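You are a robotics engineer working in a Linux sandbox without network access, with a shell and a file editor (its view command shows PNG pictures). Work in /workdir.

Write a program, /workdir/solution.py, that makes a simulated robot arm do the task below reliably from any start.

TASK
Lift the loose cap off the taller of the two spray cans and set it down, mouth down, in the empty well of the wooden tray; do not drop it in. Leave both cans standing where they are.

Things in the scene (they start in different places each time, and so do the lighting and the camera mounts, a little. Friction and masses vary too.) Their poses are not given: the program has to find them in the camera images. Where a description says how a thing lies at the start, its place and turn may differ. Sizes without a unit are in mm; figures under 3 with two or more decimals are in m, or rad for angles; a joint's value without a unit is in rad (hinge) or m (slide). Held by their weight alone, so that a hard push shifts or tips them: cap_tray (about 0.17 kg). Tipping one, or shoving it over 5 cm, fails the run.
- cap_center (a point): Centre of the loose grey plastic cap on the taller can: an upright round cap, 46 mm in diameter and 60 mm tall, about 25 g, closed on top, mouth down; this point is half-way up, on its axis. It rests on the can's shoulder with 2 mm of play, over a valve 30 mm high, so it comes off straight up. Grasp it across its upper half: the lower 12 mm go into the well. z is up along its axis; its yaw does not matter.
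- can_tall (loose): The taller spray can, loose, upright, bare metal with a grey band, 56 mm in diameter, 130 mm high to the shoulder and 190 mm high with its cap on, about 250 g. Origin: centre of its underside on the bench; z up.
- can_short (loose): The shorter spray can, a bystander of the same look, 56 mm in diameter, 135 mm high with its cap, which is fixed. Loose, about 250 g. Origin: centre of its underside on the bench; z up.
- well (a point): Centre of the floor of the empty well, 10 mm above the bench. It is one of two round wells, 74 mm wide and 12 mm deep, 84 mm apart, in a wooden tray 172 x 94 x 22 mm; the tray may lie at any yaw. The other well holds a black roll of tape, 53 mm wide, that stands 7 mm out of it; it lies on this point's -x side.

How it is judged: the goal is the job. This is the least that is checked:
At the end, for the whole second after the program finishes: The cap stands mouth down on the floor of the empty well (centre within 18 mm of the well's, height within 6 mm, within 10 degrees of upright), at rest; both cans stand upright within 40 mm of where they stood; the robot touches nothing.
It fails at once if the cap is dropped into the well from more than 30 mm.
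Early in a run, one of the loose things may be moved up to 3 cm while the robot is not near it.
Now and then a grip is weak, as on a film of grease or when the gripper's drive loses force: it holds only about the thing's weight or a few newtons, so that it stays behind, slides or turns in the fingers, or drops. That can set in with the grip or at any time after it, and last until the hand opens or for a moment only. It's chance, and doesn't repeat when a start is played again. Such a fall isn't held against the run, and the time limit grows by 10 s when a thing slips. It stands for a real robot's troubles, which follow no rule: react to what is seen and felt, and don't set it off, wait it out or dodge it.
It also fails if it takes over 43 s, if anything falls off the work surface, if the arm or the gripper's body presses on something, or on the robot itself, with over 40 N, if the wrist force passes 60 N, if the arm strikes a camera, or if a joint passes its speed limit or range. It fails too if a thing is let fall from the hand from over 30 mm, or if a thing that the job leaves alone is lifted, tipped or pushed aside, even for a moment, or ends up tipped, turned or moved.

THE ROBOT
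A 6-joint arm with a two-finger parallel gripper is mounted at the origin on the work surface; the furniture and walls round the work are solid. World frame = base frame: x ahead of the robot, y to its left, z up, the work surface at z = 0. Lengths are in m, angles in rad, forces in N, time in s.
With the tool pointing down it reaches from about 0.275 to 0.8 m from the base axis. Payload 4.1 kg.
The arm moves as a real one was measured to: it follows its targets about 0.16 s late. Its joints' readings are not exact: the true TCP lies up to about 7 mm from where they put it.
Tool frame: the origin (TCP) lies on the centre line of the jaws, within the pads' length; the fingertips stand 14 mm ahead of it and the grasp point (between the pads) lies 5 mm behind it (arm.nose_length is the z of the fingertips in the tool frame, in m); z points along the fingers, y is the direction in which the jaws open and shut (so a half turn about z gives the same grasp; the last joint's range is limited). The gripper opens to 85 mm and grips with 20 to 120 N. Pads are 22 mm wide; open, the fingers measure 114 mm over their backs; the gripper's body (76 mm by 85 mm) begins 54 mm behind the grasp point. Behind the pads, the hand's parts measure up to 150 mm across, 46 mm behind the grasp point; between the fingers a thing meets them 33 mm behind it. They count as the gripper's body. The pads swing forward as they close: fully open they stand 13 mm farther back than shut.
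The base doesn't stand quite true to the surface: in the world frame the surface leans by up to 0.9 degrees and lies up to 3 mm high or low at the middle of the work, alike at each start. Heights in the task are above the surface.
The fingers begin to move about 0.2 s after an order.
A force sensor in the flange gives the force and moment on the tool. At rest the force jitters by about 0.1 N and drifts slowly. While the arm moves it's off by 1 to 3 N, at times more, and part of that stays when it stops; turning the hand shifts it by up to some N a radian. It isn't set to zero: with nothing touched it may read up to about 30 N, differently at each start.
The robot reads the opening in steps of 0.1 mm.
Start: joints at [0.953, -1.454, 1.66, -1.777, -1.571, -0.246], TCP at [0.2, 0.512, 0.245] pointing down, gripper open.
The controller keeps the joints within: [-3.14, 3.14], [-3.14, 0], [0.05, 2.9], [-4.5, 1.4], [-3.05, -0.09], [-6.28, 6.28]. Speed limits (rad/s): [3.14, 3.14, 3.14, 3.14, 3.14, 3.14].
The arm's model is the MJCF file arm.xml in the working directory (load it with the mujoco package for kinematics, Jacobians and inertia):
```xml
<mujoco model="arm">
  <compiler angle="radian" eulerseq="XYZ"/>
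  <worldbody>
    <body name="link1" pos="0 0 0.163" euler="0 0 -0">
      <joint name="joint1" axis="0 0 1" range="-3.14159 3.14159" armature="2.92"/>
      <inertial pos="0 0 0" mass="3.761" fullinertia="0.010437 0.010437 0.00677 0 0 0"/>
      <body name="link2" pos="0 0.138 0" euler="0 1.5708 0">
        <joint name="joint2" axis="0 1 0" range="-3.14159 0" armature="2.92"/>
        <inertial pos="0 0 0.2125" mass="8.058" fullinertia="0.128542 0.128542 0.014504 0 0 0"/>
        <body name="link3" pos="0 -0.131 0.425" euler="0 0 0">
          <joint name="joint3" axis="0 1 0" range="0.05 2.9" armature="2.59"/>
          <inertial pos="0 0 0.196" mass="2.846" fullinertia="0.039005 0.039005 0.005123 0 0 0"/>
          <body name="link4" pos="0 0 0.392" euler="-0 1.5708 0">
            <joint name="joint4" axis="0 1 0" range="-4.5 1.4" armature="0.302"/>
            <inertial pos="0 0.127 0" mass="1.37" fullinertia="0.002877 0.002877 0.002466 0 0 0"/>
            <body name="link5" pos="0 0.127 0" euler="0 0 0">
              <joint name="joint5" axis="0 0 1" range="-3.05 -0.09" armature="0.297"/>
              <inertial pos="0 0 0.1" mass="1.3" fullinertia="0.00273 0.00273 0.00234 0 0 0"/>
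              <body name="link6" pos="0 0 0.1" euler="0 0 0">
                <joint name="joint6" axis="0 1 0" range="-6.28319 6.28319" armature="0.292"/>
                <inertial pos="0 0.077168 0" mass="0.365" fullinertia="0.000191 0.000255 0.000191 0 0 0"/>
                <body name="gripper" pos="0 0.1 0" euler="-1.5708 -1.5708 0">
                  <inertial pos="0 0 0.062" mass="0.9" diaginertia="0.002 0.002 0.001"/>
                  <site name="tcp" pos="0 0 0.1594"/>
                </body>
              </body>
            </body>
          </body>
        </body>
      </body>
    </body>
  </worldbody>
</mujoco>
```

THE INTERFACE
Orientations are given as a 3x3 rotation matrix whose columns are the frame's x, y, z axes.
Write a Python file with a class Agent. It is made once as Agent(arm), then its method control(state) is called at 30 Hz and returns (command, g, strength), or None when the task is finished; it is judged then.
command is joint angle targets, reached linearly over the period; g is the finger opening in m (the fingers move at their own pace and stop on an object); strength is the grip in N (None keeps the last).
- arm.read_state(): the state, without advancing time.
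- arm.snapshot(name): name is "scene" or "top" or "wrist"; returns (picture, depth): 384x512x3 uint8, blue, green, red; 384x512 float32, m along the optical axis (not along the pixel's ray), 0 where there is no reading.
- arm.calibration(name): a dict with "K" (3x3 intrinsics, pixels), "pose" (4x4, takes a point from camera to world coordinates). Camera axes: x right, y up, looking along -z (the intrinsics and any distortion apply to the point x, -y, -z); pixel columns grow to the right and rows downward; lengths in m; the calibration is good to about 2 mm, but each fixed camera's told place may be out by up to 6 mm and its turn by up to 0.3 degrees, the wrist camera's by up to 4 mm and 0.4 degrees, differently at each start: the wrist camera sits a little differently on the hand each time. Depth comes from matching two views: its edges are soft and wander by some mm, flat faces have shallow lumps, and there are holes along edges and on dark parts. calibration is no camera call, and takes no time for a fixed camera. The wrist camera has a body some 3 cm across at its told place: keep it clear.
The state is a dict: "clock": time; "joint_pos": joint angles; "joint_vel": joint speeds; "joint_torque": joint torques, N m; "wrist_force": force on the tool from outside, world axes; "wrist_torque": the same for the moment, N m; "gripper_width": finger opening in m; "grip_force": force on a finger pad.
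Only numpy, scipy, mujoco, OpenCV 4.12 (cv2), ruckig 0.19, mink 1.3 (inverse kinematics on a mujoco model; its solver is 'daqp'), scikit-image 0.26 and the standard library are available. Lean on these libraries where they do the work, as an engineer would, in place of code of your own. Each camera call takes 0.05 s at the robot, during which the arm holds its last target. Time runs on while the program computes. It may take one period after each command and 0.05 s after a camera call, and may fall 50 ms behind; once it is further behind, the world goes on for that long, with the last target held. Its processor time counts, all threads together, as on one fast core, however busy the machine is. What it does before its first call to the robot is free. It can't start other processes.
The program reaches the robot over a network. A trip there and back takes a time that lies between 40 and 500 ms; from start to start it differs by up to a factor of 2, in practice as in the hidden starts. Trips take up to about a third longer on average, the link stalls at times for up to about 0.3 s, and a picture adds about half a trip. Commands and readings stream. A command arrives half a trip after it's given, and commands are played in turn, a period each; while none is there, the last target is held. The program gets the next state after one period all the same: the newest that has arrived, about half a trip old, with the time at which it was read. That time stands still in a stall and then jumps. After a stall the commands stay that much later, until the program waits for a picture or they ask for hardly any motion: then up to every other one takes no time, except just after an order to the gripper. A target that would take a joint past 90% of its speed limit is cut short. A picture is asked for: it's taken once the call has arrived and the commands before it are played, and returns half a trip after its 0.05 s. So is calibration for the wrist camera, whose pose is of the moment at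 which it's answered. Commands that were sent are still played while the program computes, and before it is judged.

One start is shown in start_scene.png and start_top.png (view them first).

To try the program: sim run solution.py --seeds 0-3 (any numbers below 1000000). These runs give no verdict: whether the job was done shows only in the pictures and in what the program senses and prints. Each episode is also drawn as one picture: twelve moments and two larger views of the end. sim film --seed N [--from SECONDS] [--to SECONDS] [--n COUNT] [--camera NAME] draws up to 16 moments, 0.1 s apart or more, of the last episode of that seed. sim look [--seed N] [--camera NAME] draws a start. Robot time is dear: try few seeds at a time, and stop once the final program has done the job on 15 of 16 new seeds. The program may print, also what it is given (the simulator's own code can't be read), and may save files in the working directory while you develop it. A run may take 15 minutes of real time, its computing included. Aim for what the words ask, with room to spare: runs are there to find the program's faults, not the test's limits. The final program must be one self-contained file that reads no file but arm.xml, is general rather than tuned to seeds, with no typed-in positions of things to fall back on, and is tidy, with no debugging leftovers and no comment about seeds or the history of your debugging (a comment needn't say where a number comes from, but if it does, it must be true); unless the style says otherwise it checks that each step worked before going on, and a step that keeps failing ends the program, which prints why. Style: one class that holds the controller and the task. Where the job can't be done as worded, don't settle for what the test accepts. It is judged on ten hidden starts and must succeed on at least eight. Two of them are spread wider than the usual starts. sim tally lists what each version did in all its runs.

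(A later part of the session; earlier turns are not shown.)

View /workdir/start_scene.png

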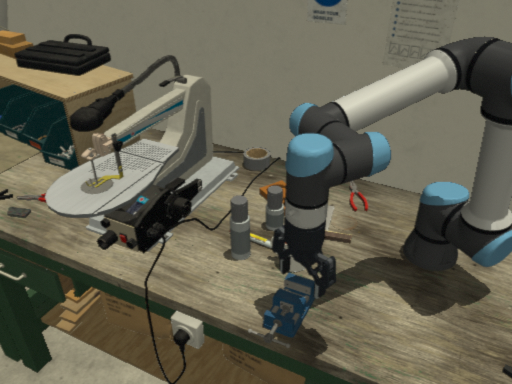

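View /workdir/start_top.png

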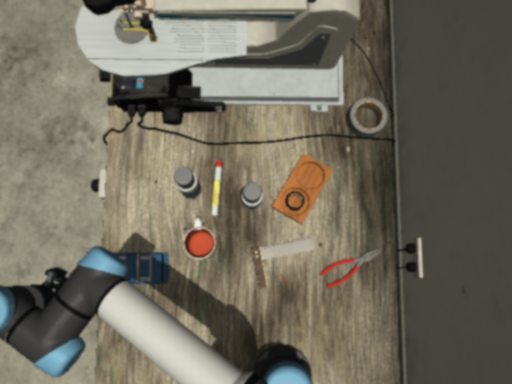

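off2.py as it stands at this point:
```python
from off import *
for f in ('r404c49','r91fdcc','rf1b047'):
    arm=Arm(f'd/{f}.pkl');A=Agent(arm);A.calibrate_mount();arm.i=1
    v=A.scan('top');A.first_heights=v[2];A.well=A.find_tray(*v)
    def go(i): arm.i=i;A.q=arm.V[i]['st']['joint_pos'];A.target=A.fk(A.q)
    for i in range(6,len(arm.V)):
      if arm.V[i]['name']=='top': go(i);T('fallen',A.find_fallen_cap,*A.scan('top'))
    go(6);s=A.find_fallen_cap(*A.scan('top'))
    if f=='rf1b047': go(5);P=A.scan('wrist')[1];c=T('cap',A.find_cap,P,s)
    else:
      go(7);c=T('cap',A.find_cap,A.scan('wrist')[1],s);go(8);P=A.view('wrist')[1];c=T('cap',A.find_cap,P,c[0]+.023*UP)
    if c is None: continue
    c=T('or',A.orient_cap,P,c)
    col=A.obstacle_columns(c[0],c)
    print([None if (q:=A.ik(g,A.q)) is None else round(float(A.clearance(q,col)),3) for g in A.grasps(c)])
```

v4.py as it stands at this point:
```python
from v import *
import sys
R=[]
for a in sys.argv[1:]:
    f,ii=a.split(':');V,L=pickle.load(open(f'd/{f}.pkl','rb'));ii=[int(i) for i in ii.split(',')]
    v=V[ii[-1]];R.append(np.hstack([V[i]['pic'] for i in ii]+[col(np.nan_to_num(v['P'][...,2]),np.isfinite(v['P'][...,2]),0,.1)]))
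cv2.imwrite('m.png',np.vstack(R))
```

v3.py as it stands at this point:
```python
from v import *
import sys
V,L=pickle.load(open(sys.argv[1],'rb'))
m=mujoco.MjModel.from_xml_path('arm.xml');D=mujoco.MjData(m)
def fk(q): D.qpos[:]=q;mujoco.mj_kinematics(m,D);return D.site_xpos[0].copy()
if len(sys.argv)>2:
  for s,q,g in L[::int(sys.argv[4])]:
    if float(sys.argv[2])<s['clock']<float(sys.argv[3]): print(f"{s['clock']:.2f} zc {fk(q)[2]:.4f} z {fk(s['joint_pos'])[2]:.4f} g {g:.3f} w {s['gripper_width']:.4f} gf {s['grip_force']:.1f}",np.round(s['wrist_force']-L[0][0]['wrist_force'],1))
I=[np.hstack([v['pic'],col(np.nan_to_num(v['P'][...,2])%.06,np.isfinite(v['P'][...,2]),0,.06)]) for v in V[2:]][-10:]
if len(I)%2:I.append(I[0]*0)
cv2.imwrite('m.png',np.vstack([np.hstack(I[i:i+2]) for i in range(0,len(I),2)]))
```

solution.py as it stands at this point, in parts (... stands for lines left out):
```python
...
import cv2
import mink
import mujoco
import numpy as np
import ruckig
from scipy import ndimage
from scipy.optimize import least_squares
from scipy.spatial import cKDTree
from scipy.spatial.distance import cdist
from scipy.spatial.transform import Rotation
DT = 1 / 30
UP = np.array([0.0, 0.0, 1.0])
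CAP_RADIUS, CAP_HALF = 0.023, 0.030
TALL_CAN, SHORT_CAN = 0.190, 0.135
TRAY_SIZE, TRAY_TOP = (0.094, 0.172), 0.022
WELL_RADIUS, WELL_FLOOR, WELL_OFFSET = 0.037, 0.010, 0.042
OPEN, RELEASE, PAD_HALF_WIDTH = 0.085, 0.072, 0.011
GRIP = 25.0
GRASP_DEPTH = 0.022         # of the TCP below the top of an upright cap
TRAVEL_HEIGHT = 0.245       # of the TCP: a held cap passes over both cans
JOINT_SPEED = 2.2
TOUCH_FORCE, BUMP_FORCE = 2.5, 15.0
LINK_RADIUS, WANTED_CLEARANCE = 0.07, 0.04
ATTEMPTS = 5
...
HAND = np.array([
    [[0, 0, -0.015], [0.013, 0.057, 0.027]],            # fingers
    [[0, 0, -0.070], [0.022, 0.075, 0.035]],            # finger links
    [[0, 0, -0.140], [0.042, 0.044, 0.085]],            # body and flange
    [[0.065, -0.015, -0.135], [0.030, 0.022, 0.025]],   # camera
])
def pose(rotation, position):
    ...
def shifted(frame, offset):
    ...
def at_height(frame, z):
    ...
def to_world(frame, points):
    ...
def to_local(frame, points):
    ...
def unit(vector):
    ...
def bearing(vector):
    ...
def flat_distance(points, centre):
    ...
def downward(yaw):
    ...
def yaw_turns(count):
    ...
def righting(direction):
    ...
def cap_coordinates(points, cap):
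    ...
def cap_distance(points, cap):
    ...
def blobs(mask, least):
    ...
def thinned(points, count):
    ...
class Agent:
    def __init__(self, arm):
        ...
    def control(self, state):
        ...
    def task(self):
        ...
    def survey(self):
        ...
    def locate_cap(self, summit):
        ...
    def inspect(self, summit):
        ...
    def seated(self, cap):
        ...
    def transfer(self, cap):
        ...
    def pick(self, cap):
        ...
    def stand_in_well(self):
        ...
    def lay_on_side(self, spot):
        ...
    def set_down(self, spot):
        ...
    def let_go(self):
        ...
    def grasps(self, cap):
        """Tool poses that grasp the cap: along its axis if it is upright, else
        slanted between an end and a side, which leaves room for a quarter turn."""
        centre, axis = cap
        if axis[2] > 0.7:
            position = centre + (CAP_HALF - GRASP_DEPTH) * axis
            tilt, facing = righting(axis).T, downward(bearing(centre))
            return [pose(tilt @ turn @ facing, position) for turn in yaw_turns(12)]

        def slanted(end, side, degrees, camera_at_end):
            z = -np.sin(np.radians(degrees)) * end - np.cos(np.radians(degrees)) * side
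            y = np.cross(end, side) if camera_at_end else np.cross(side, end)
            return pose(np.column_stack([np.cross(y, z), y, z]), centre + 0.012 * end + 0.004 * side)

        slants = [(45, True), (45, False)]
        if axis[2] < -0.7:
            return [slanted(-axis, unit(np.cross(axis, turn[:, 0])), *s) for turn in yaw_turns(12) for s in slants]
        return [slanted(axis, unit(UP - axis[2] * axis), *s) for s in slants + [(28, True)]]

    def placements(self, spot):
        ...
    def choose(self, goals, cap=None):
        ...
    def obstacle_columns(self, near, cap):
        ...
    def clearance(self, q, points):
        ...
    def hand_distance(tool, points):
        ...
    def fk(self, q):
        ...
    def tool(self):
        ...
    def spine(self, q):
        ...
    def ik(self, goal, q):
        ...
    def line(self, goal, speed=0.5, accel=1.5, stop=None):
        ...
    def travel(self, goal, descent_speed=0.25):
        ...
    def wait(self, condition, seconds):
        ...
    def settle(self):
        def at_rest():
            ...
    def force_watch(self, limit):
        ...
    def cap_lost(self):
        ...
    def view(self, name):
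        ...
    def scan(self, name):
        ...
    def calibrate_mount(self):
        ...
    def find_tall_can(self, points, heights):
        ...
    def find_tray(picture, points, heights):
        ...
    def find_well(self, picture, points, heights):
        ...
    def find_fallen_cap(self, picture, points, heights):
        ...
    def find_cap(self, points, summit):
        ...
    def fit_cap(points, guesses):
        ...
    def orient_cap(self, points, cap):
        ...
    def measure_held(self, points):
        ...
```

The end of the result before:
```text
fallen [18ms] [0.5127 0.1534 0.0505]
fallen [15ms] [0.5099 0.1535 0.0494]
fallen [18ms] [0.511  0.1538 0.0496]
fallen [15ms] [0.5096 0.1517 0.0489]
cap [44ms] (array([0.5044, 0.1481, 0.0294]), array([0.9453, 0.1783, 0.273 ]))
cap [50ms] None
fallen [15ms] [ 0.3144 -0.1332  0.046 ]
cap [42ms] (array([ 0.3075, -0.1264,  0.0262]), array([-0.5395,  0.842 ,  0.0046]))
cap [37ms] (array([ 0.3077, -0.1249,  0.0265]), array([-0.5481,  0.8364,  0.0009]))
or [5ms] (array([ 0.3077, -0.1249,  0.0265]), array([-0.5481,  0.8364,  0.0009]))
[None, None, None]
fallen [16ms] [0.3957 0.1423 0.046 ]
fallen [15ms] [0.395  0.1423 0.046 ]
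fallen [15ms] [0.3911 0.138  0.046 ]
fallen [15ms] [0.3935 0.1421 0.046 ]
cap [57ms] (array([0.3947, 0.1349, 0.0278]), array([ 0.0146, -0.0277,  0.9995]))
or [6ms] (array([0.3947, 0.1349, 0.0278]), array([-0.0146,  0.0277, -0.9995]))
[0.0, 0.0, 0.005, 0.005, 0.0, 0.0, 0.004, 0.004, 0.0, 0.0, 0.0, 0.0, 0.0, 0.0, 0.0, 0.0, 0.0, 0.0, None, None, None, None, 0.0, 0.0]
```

```bash
cd /workdir; sed -i 's/slants + \[(28, True)\]/slants + [(32, True), (20, True)]/' solution.py; OMP_NUM_THREADS=1 python3 off2.py | grep '^\['; cat solution.py rec.py drop.py > devdrop.py; sim run devdrop.py --seeds 6-9
```

```text
[None, None, None, -0.004]
[0.0, 0.0, 0.005, 0.005, 0.0, 0.0, 0.004, 0.004, 0.0, 0.0, 0.0, 0.0, 0.0, 0.0, 0.0, 0.0, 0.0, 0.0, None, None, None, None, 0.0, 0.0]
seed 6: ran (39.5 s, 0.4 s of it while the program computed)
  peaks (forces smoothed over 0.04 s; joint_speed as a share of its limit): {'wrist_N': 8.93, 'joint_speed': 0.6}
  printed:
    d/r66bfe9.pkl
    0.5 find_tall_can [0.5081 0.3692 0.1883]
    0.5 find_tray [ 0.5546 -0.1766  0.01  ]
    2.4 orient_cap [0.5121 0.3678 0.1664] [ 0.0109 -0.0139  0.9998]
    2.4 choose [0.5122 0.3677 0.1744] x [0.81 0.58 0.  ] z [ 0. -0. -1.] room 0.070
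    6.7 measure_held True [ 0.0003 -0.0003  0.008 ] [-0.0001  0.009  -1.    ] 0.045863999999999995 25.6
    6.7 choose [ 0.5543 -0.1769  0.048 ] x [ 0.99 -0.16  0.  ] z [-0. -0. -1.] room 0.083
    8.8 find_well [ 0.5494 -0.1777  0.0116]
    8.8 measure_held False [ 0.0003 -0.0003  0.008 ] [-0.0001  0.009  -1.    ] 0.0 0.0
    The cap slipped out of the fingers.
    12.2 find_tall_can None
    12.2 find_fallen_cap [ 0.5431 -0.0863  0.046 ]
    15.1 choose [ 0.6215 -0.026   0.21  ] x [0.76 0.65 0.  ] z [ 0. -0. -1.] room 0.094
    17.6 orient_cap [ 0.5449 -0.0909  0.0255] [0.7448 0.6672 0.0095]
    Found the cap again.
    17.6 choose [ 0.5538 -0.0829  0.0296] x [ 0.7   0.63 -0.33] z [-0.25 -0.22 -0.94] room 0.055
    23.6 measure_held True [-0.0096 -0.0004  0.0079] [ 0.9461  0.0314 -0.3223] 0.045759999999999995 25.5
    23.6 choose [ 0.5474 -0.1816  0.0533] x [0.12 0.3  0.95] z [ 0.45  0.84 -0.32] room 0.030
    26.2 find_well [ 0.55   -0.1786  0.0116]
    26.2 measure_held True [-0.0096 -0.0004  0.0079] [ 0.9449  0.0341 -0.3255] 0.045759999999999995 25.5
    26.2 choose [ 0.5471 -0.1818  0.0532] x [0.19 0.26 0.94] z [ 0.64  0.7  -0.33] room 0.030
    29.4 measure_held True [-0.0097 -0.0003  0.0078] [ 0.9468  0.0317 -0.3202] 0.045759999999999995 25.5
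    30.6 measure_held True [-0.0097 -0.0003  0.0078] [ 0.9458  0.0233 -0.3241] 0.045759999999999995 25.5
    38.1 orient_cap [ 0.5509 -0.178   0.0421] [0.0093 0.0029 1.    ]
    The cap stands mouth down in the well.
seed 7: ran (29.91 s, 0.28 s of it while the program computed)
  peaks (forces smoothed over 0.04 s; joint_speed as a share of its limit): {'wrist_N': 4.09, 'joint_speed': 0.46}
  printed:
    d/r75b812.pkl
    0.4 find_tall_can [0.4887 0.1096 0.1896]
    0.4 find_tray [ 0.4684 -0.1409  0.01  ]
    2.3 orient_cap [0.4862 0.1058 0.1643] [ 0.017  -0.0083  0.9998]
    2.3 choose [0.4863 0.1057 0.1723] x [0.98 0.21 0.  ] z [ 0. -0. -1.] room 0.092
    6.4 measure_held True [-0.0001  0.      0.0084] [ 0.0087  0.0059 -0.9999] 0.045967999999999995 25.7
    6.4 choose [ 0.4685 -0.1408  0.0484] x [ 0.98 -0.18  0.  ] z [-0. -0. -1.] room 0.083
    7.9 find_well [ 0.4601 -0.1482  0.0132]
    7.9 measure_held False [-0.0001  0.      0.0084] [ 0.0087  0.0059 -0.9999] 0.0 0.0
    The cap slipped out of the fingers.
    11.0 find_tall_can None
    11.0 find_fallen_cap [ 0.4447 -0.0423  0.0597]
    13.8 orient_cap [ 0.4379 -0.046   0.0336] [ 0.0068 -0.0074  1.    ]
    Found the cap again.
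    13.8 choose [ 0.438  -0.046   0.0416] x [ 0.99 -0.1   0.  ] z [-0. -0. -1.] room 0.049
    18.3 measure_held True [ 0.0001 -0.      0.0084] [ 0.0122  0.0029 -0.9999] 0.045343999999999995 25.6
    18.3 choose [ 0.46   -0.1481  0.0516] x [ 0.63 -0.78  0.  ] z [-0. -0. -1.] room 0.050
    20.5 find_well [ 0.4605 -0.1468  0.0132]
    20.5 measure_held True [0.0001 0.0001 0.0087] [ 0.0161  0.001  -0.9999] 0.044615999999999996 14.5
    20.5 choose [ 0.4606 -0.1467  0.0519] x [ 0.63 -0.78 -0.  ] z [-0. -0. -1.] room 0.057
    22.5 measure_held True [0.0001 0.     0.0087] [ 0.0152  0.0015 -0.9999] 0.044615999999999996 14.5
    23.6 measure_held True [0.0001 0.0001 0.0087] [ 0.0119  0.0003 -0.9999] 0.044615999999999996 14.5
    28.5 orient_cap [ 0.4598 -0.1465  0.043 ] [-0.001 -0.008  1.   ]
    The cap stands mouth down in the well.
seed 8: ran (16.91 s, 0.16 s of it while the program computed)
  peaks (forces smoothed over 0.04 s; joint_speed as a share of its limit): {'wrist_N': 3.5, 'joint_speed': 0.4}
  printed:
    d/r5a4d49.pkl
    0.4 find_tall_can [0.3881 0.2778 0.1905]
    0.4 find_tray [ 0.5308 -0.0862  0.01  ]
    2.0 orient_cap [0.3921 0.2806 0.1662] [ 0.0066 -0.0028  1.    ]
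    2.0 choose [0.3921 0.2806 0.1742] x [ 0.81  0.58 -0.  ] z [ 0. -0. -1.] room 0.092
    6.2 measure_held True [-0.0002 -0.0003  0.0083] [ 0.0014  0.0019 -1.    ] 0.044719999999999996 25.5
    6.2 choose [ 0.531  -0.0865  0.0483] x [ 0.99 -0.16  0.  ] z [-0. -0. -1.] room 0.083
    7.9 find_well [ 0.5263 -0.0895  0.0136]
    7.9 measure_held False [-0.0002 -0.0003  0.0083] [ 0.0014  0.0019 -1.    ] 0.0 0.0
    The cap slipped out of the fingers.
    11.0 find_tall_can None
    11.0 find_fallen_cap [0.3795 0.1934 0.046 ]
    13.3 choose [0.4415 0.2718 0.21  ] x [0.59 0.8  0.  ] z [ 0. -0. -1.] room 0.038
    15.5 orient_cap [0.3812 0.1927 0.0287] [ 0.5776  0.8163 -0.0068]
    Found the cap again.
    Giving up: the hand has no room to reach its goal.
seed 9: ran (32.5 s, 0.42 s of it while the program computed)
  peaks (forces smoothed over 0.04 s; joint_speed as a share of its limit): {'wrist_N': 10.26, 'joint_speed': 0.56}
  printed:
    d/rb64a42.pkl
    0.5 find_tall_can [0.4466 0.0845 0.1872]
    0.5 find_tray [ 0.5455 -0.0884  0.01  ]
    2.5 orient_cap [0.4433 0.0785 0.1625] [-0.0035 -0.0085  1.    ]
    2.5 choose [0.4433 0.0784 0.1705] x [ 0.98  0.17 -0.  ] z [ 0. -0. -1.] room 0.093
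    6.8 measure_held True [0.     0.0001 0.0078] [-0.0022  0.0056 -1.    ] 0.044615999999999996 25.6
    6.8 choose [ 0.5455 -0.0882  0.0478] x [ 0.98 -0.22  0.  ] z [-0. -0. -1.] room 0.083
    8.1 find_well None
    8.1 measure_held False [0.     0.0001 0.0078] [-0.0022  0.0056 -1.    ] 0.0 0.0
    The cap slipped out of the fingers.
    11.3 find_tall_can None
    11.3 find_fallen_cap [ 0.6152 -0.0788  0.046 ]
    14.2 choose [ 0.6407 -0.1806  0.21  ] x [ 0.29 -0.96  0.  ] z [-0. -0. -1.] room 0.099
    16.9 orient_cap [ 0.6115 -0.0834  0.0242] [-0.2406  0.9668 -0.0865]
    Found the cap again.
    16.9 choose [ 0.6085 -0.0715  0.0271] x [-0.22  0.88 -0.42] z [ 0.1  -0.41 -0.91] room 0.025
    25.8 measure_held True [-0.0084  0.0034 -0.0022] [ 0.9665 -0.0078 -0.2564] 0.051792 26.5
    25.8 choose [ 0.5469 -0.0831  0.0476] x [0.21 0.15 0.97] z [ 0.77  0.58 -0.26] room 0.016
    28.8 find_well None
    28.8 measure_held True [-0.0085  0.0036 -0.0023] [ 0.9676 -0.0131 -0.252 ] 0.051792 26.7
    28.8 choose [ 0.547  -0.0829  0.0477] x [0.21 0.14 0.97] z [ 0.78  0.58 -0.25] room 0.010
    29.9 find_well None
    29.9 measure_held True [-0.0084  0.0037 -0.0023] [ 0.968  -0.0146 -0.2504] 0.051792 26.7
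    29.9 choose [ 0.5469 -0.0829  0.0477] x [0.21 0.14 0.97] z [ 0.78  0.58 -0.25] room 0.020
    31.1 find_well None
    31.1 measure_held True [-0.0085  0.0034 -0.0022] [ 0.9662 -0.0117 -0.2575] 0.051792 26.7
    Giving up: the wrist camera does not see the empty well.
seed 6 drawn, picture: /workdir/pics/film_16_6.png
seed 7 drawn, picture: /workdir/pics/film_16_7.png
seed 8 drawn, picture: /workdir/pics/film_16_8.png
seed 9 drawn, picture: /workdir/pics/film_16_9.png
4 run
```

```bash
cd /workdir; python3 v4.py rb64a42:5,8,9 rb64a42:10,12,11 r5a4d49:6,7,8; python3 v3.py d/rb64a42.pkl 19 26 6 | head -50;  python3 v3.py d/r75b812.pkl 17.5 21 3; python3 v4.py rb64a42:5,8,9 rb64a42:10,12,11 r5a4d49:6,7,8
```

View /workdir/m.png

View /workdir/pics/film_16_6.png

```text
19.17 zc 0.2450 z 0.2449 g 0.085 w 0.0850 gf 0.0 [-1.6 -1.2 -0.4]
19.36 zc 0.2450 z 0.2449 g 0.085 w 0.0850 gf 0.0 [0.  0.4 0.6]
19.57 zc 0.2449 z 0.2450 g 0.085 w 0.0850 gf 0.0 [-0.7  0.2 -0.8]
19.76 zc 0.2199 z 0.2451 g 0.085 w 0.0850 gf 0.0 [-0.2  1.  -0. ]
19.96 zc 0.1700 z 0.2364 g 0.085 w 0.0850 gf 0.0 [-1.6  1.9  1. ]
20.17 zc 0.1200 z 0.1939 g 0.085 w 0.0850 gf 0.0 [ 1.5  1.9 -0.1]
20.37 zc 0.0800 z 0.1445 g 0.085 w 0.0850 gf 0.0 [-1.7  2.4 -0.3]
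20.57 zc 0.0771 z 0.0973 g 0.085 w 0.0850 gf 0.0 [ 0.1  2.2 -1.7]
20.77 zc 0.0771 z 0.0790 g 0.085 w 0.0850 gf 0.0 [ 0.1  0.7 -1. ]
20.86 zc 0.0771 z 0.0777 g 0.085 w 0.0850 gf 0.0 [-0.1  1.5 -0. ]
21.41 zc 0.0653 z 0.0771 g 0.085 w 0.0850 gf 0.0 [ 0.1  1.4 -0.3]
21.62 zc 0.0453 z 0.0720 g 0.085 w 0.0850 gf 0.0 [-0.6  1.9 -0.5]
21.82 zc 0.0288 z 0.0542 g 0.085 w 0.0850 gf 0.0 [-0.3  2.   0.7]
22.02 zc 0.0285 z 0.0358 g 0.085 w 0.0850 gf 0.0 [-0.2  1.5 -0.9]
22.22 zc 0.0285 z 0.0291 g 0.085 w 0.0850 gf 0.0 [-0.6  2.2 -0.5]
22.42 zc 0.0285 z 0.0286 g 0.000 w 0.0850 gf 0.0 [-0.5  1.9 -0.5]
22.62 zc 0.0285 z 0.0285 g 0.000 w 0.0836 gf 0.0 [-0.4  1.5 -0.7]
22.82 zc 0.0285 z 0.0287 g 0.000 w 0.0562 gf 20.5 [-3.6  0.3 13.1]
23.01 zc 0.0285 z 0.0296 g 0.000 w 0.0532 gf 24.5 [-0.6  0.6  9. ]
23.22 zc 0.0285 z 0.0296 g 0.000 w 0.0532 gf 24.5 [-0.4  0.8  9. ]
23.42 zc 0.0285 z 0.0296 g 0.000 w 0.0532 gf 24.5 [-0.6  0.8  8.8]
23.62 zc 0.0285 z 0.0296 g 0.000 w 0.0532 gf 24.5 [-0.3  0.9  8.9]
23.82 zc 0.0285 z 0.0296 g 0.000 w 0.0532 gf 24.5 [-0.7  0.8  9.1]
24.02 zc 0.0285 z 0.0296 g 0.000 w 0.0532 gf 24.5 [-0.5  0.9  9.2]
24.22 zc 0.0285 z 0.0296 g 0.000 w 0.0532 gf 24.5 [-0.4  0.8  9.1]
24.42 zc 0.0316 z 0.0296 g 0.000 w 0.0532 gf 24.5 [-0.6  0.7  9. ]
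24.62 zc 0.0535 z 0.0299 g 0.000 w 0.0530 gf 26.2 [-0.3  0.6 -1.5]
24.82 zc 0.0775 z 0.0425 g 0.000 w 0.0530 gf 27.1 [-1.3  2.2 -4. ]
25.02 zc 0.0972 z 0.0645 g 0.000 w 0.0529 gf 26.6 [-0.6  1.9 -3. ]
25.22 zc 0.0985 z 0.0860 g 0.000 w 0.0518 gf 26.4 [-0.1  2.3 -3.4]
25.42 zc 0.0985 z 0.0971 g 0.000 w 0.0518 gf 26.5 [-0.7  1.5 -2.7]
25.88 zc 0.1010 z 0.0983 g 0.000 w 0.0518 gf 26.5 [-0.2  0.9 -3.7]
17.55 zc 0.1055 z 0.0735 g 0.000 w 0.0453 gf 25.6 [ 0.1 -1.8 -0.8]
17.66 zc 0.1109 z 0.0864 g 0.000 w 0.0453 gf 25.6 [-0.5 -3.  -1.2]
17.75 zc 0.1113 z 0.0970 g 0.000 w 0.0453 gf 25.6 [ 0.  -1.8 -0.1]
17.86 zc 0.1113 z 0.1062 g 0.000 w 0.0453 gf 25.6 [-1.1 -2.3 -0.5]
17.95 zc 0.1113 z 0.1096 g 0.000 w 0.0453 gf 25.6 [-0.5 -1.9  0.1]
18.05 zc 0.1113 z 0.1108 g 0.000 w 0.0453 gf 25.6 [-0.5 -2.5  0.5]
18.33 zc 0.1120 z 0.1112 g 0.000 w 0.0453 gf 25.6 [-1.  -2.5  0.1]
18.43 zc 0.1221 z 0.1112 g 0.000 w 0.0453 gf 25.6 [-1.2 -2.4  0.1]
18.53 zc 0.1471 z 0.1119 g 0.000 w 0.0453 gf 25.6 [-0.6 -2.4 -0.3]
18.62 zc 0.1835 z 0.1166 g 0.000 w 0.0453 gf 25.6 [-0.3 -2.1 -2.5]
18.73 zc 0.2178 z 0.1319 g 0.000 w 0.0443 gf 31.1 [-0.9 -2.4 -2. ]
18.83 zc 0.2388 z 0.1622 g 0.000 w 0.0446 gf 14.7 [ 1.5 -2.   0.8]
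18.93 zc 0.2453 z 0.1954 g 0.000 w 0.0446 gf 14.5 [-0.9 -1.7  1.9]
19.02 zc 0.2454 z 0.2207 g 0.000 w 0.0446 gf 14.5 [ 0.8 -2.5  0.6]
19.12 zc 0.2454 z 0.2370 g 0.000 w 0.0446 gf 14.5 [ 1.1 -3.2 -0.1]
19.23 zc 0.2454 z 0.2430 g 0.000 w 0.0446 gf 14.5 [ 0.1 -2.5 -0.2]
19.32 zc 0.2454 z 0.2448 g 0.000 w 0.0446 gf 14.5 [ 0.2 -1.8 -0.5]
19.43 zc 0.2454 z 0.2452 g 0.000 w 0.0446 gf 14.5 [-1.3 -2.4 -1.2]
19.52 zc 0.2454 z 0.2454 g 0.000 w 0.0446 gf 14.5 [-1.4 -1.1 -1.6]
19.62 zc 0.2454 z 0.2454 g 0.000 w 0.0446 gf 14.5 [-1.2 -2.2  0.2]
19.73 zc 0.2454 z 0.2454 g 0.000 w 0.0446 gf 14.5 [-0.7 -2.4 -0.2]
19.82 zc 0.2454 z 0.2454 g 0.000 w 0.0446 gf 14.5 [-2.  -2.3 -0.5]
19.93 zc 0.2454 z 0.2454 g 0.000 w 0.0446 gf 14.5 [-1.9 -2.8 -0.7]
20.03 zc 0.2454 z 0.2454 g 0.000 w 0.0446 gf 14.5 [-1.3 -3.6 -0.3]
20.13 zc 0.2454 z 0.2454 g 0.000 w 0.0446 gf 14.5 [-2.  -2.4  0.2]
20.23 zc 0.2454 z 0.2454 g 0.000 w 0.0446 gf 14.5 [-1.4 -2.1  0.1]
20.32 zc 0.2454 z 0.2454 g 0.000 w 0.0446 gf 14.5 [-1.5 -2.6 -0.5]
20.66 zc 0.2454 z 0.2454 g 0.000 w 0.0446 gf 14.5 [-1.7 -2.7 -0.4]
20.76 zc 0.2452 z 0.2454 g 0.000 w 0.0446 gf 14.5 [-1.8 -2.6 -0.3]
20.85 zc 0.2451 z 0.2454 g 0.000 w 0.0446 gf 14.5 [-2.2 -1.4  0.2]
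20.95 zc 0.2450 z 0.2456 g 0.000 w 0.0446 gf 14.5 [-2.  -2.6  0.3]
```

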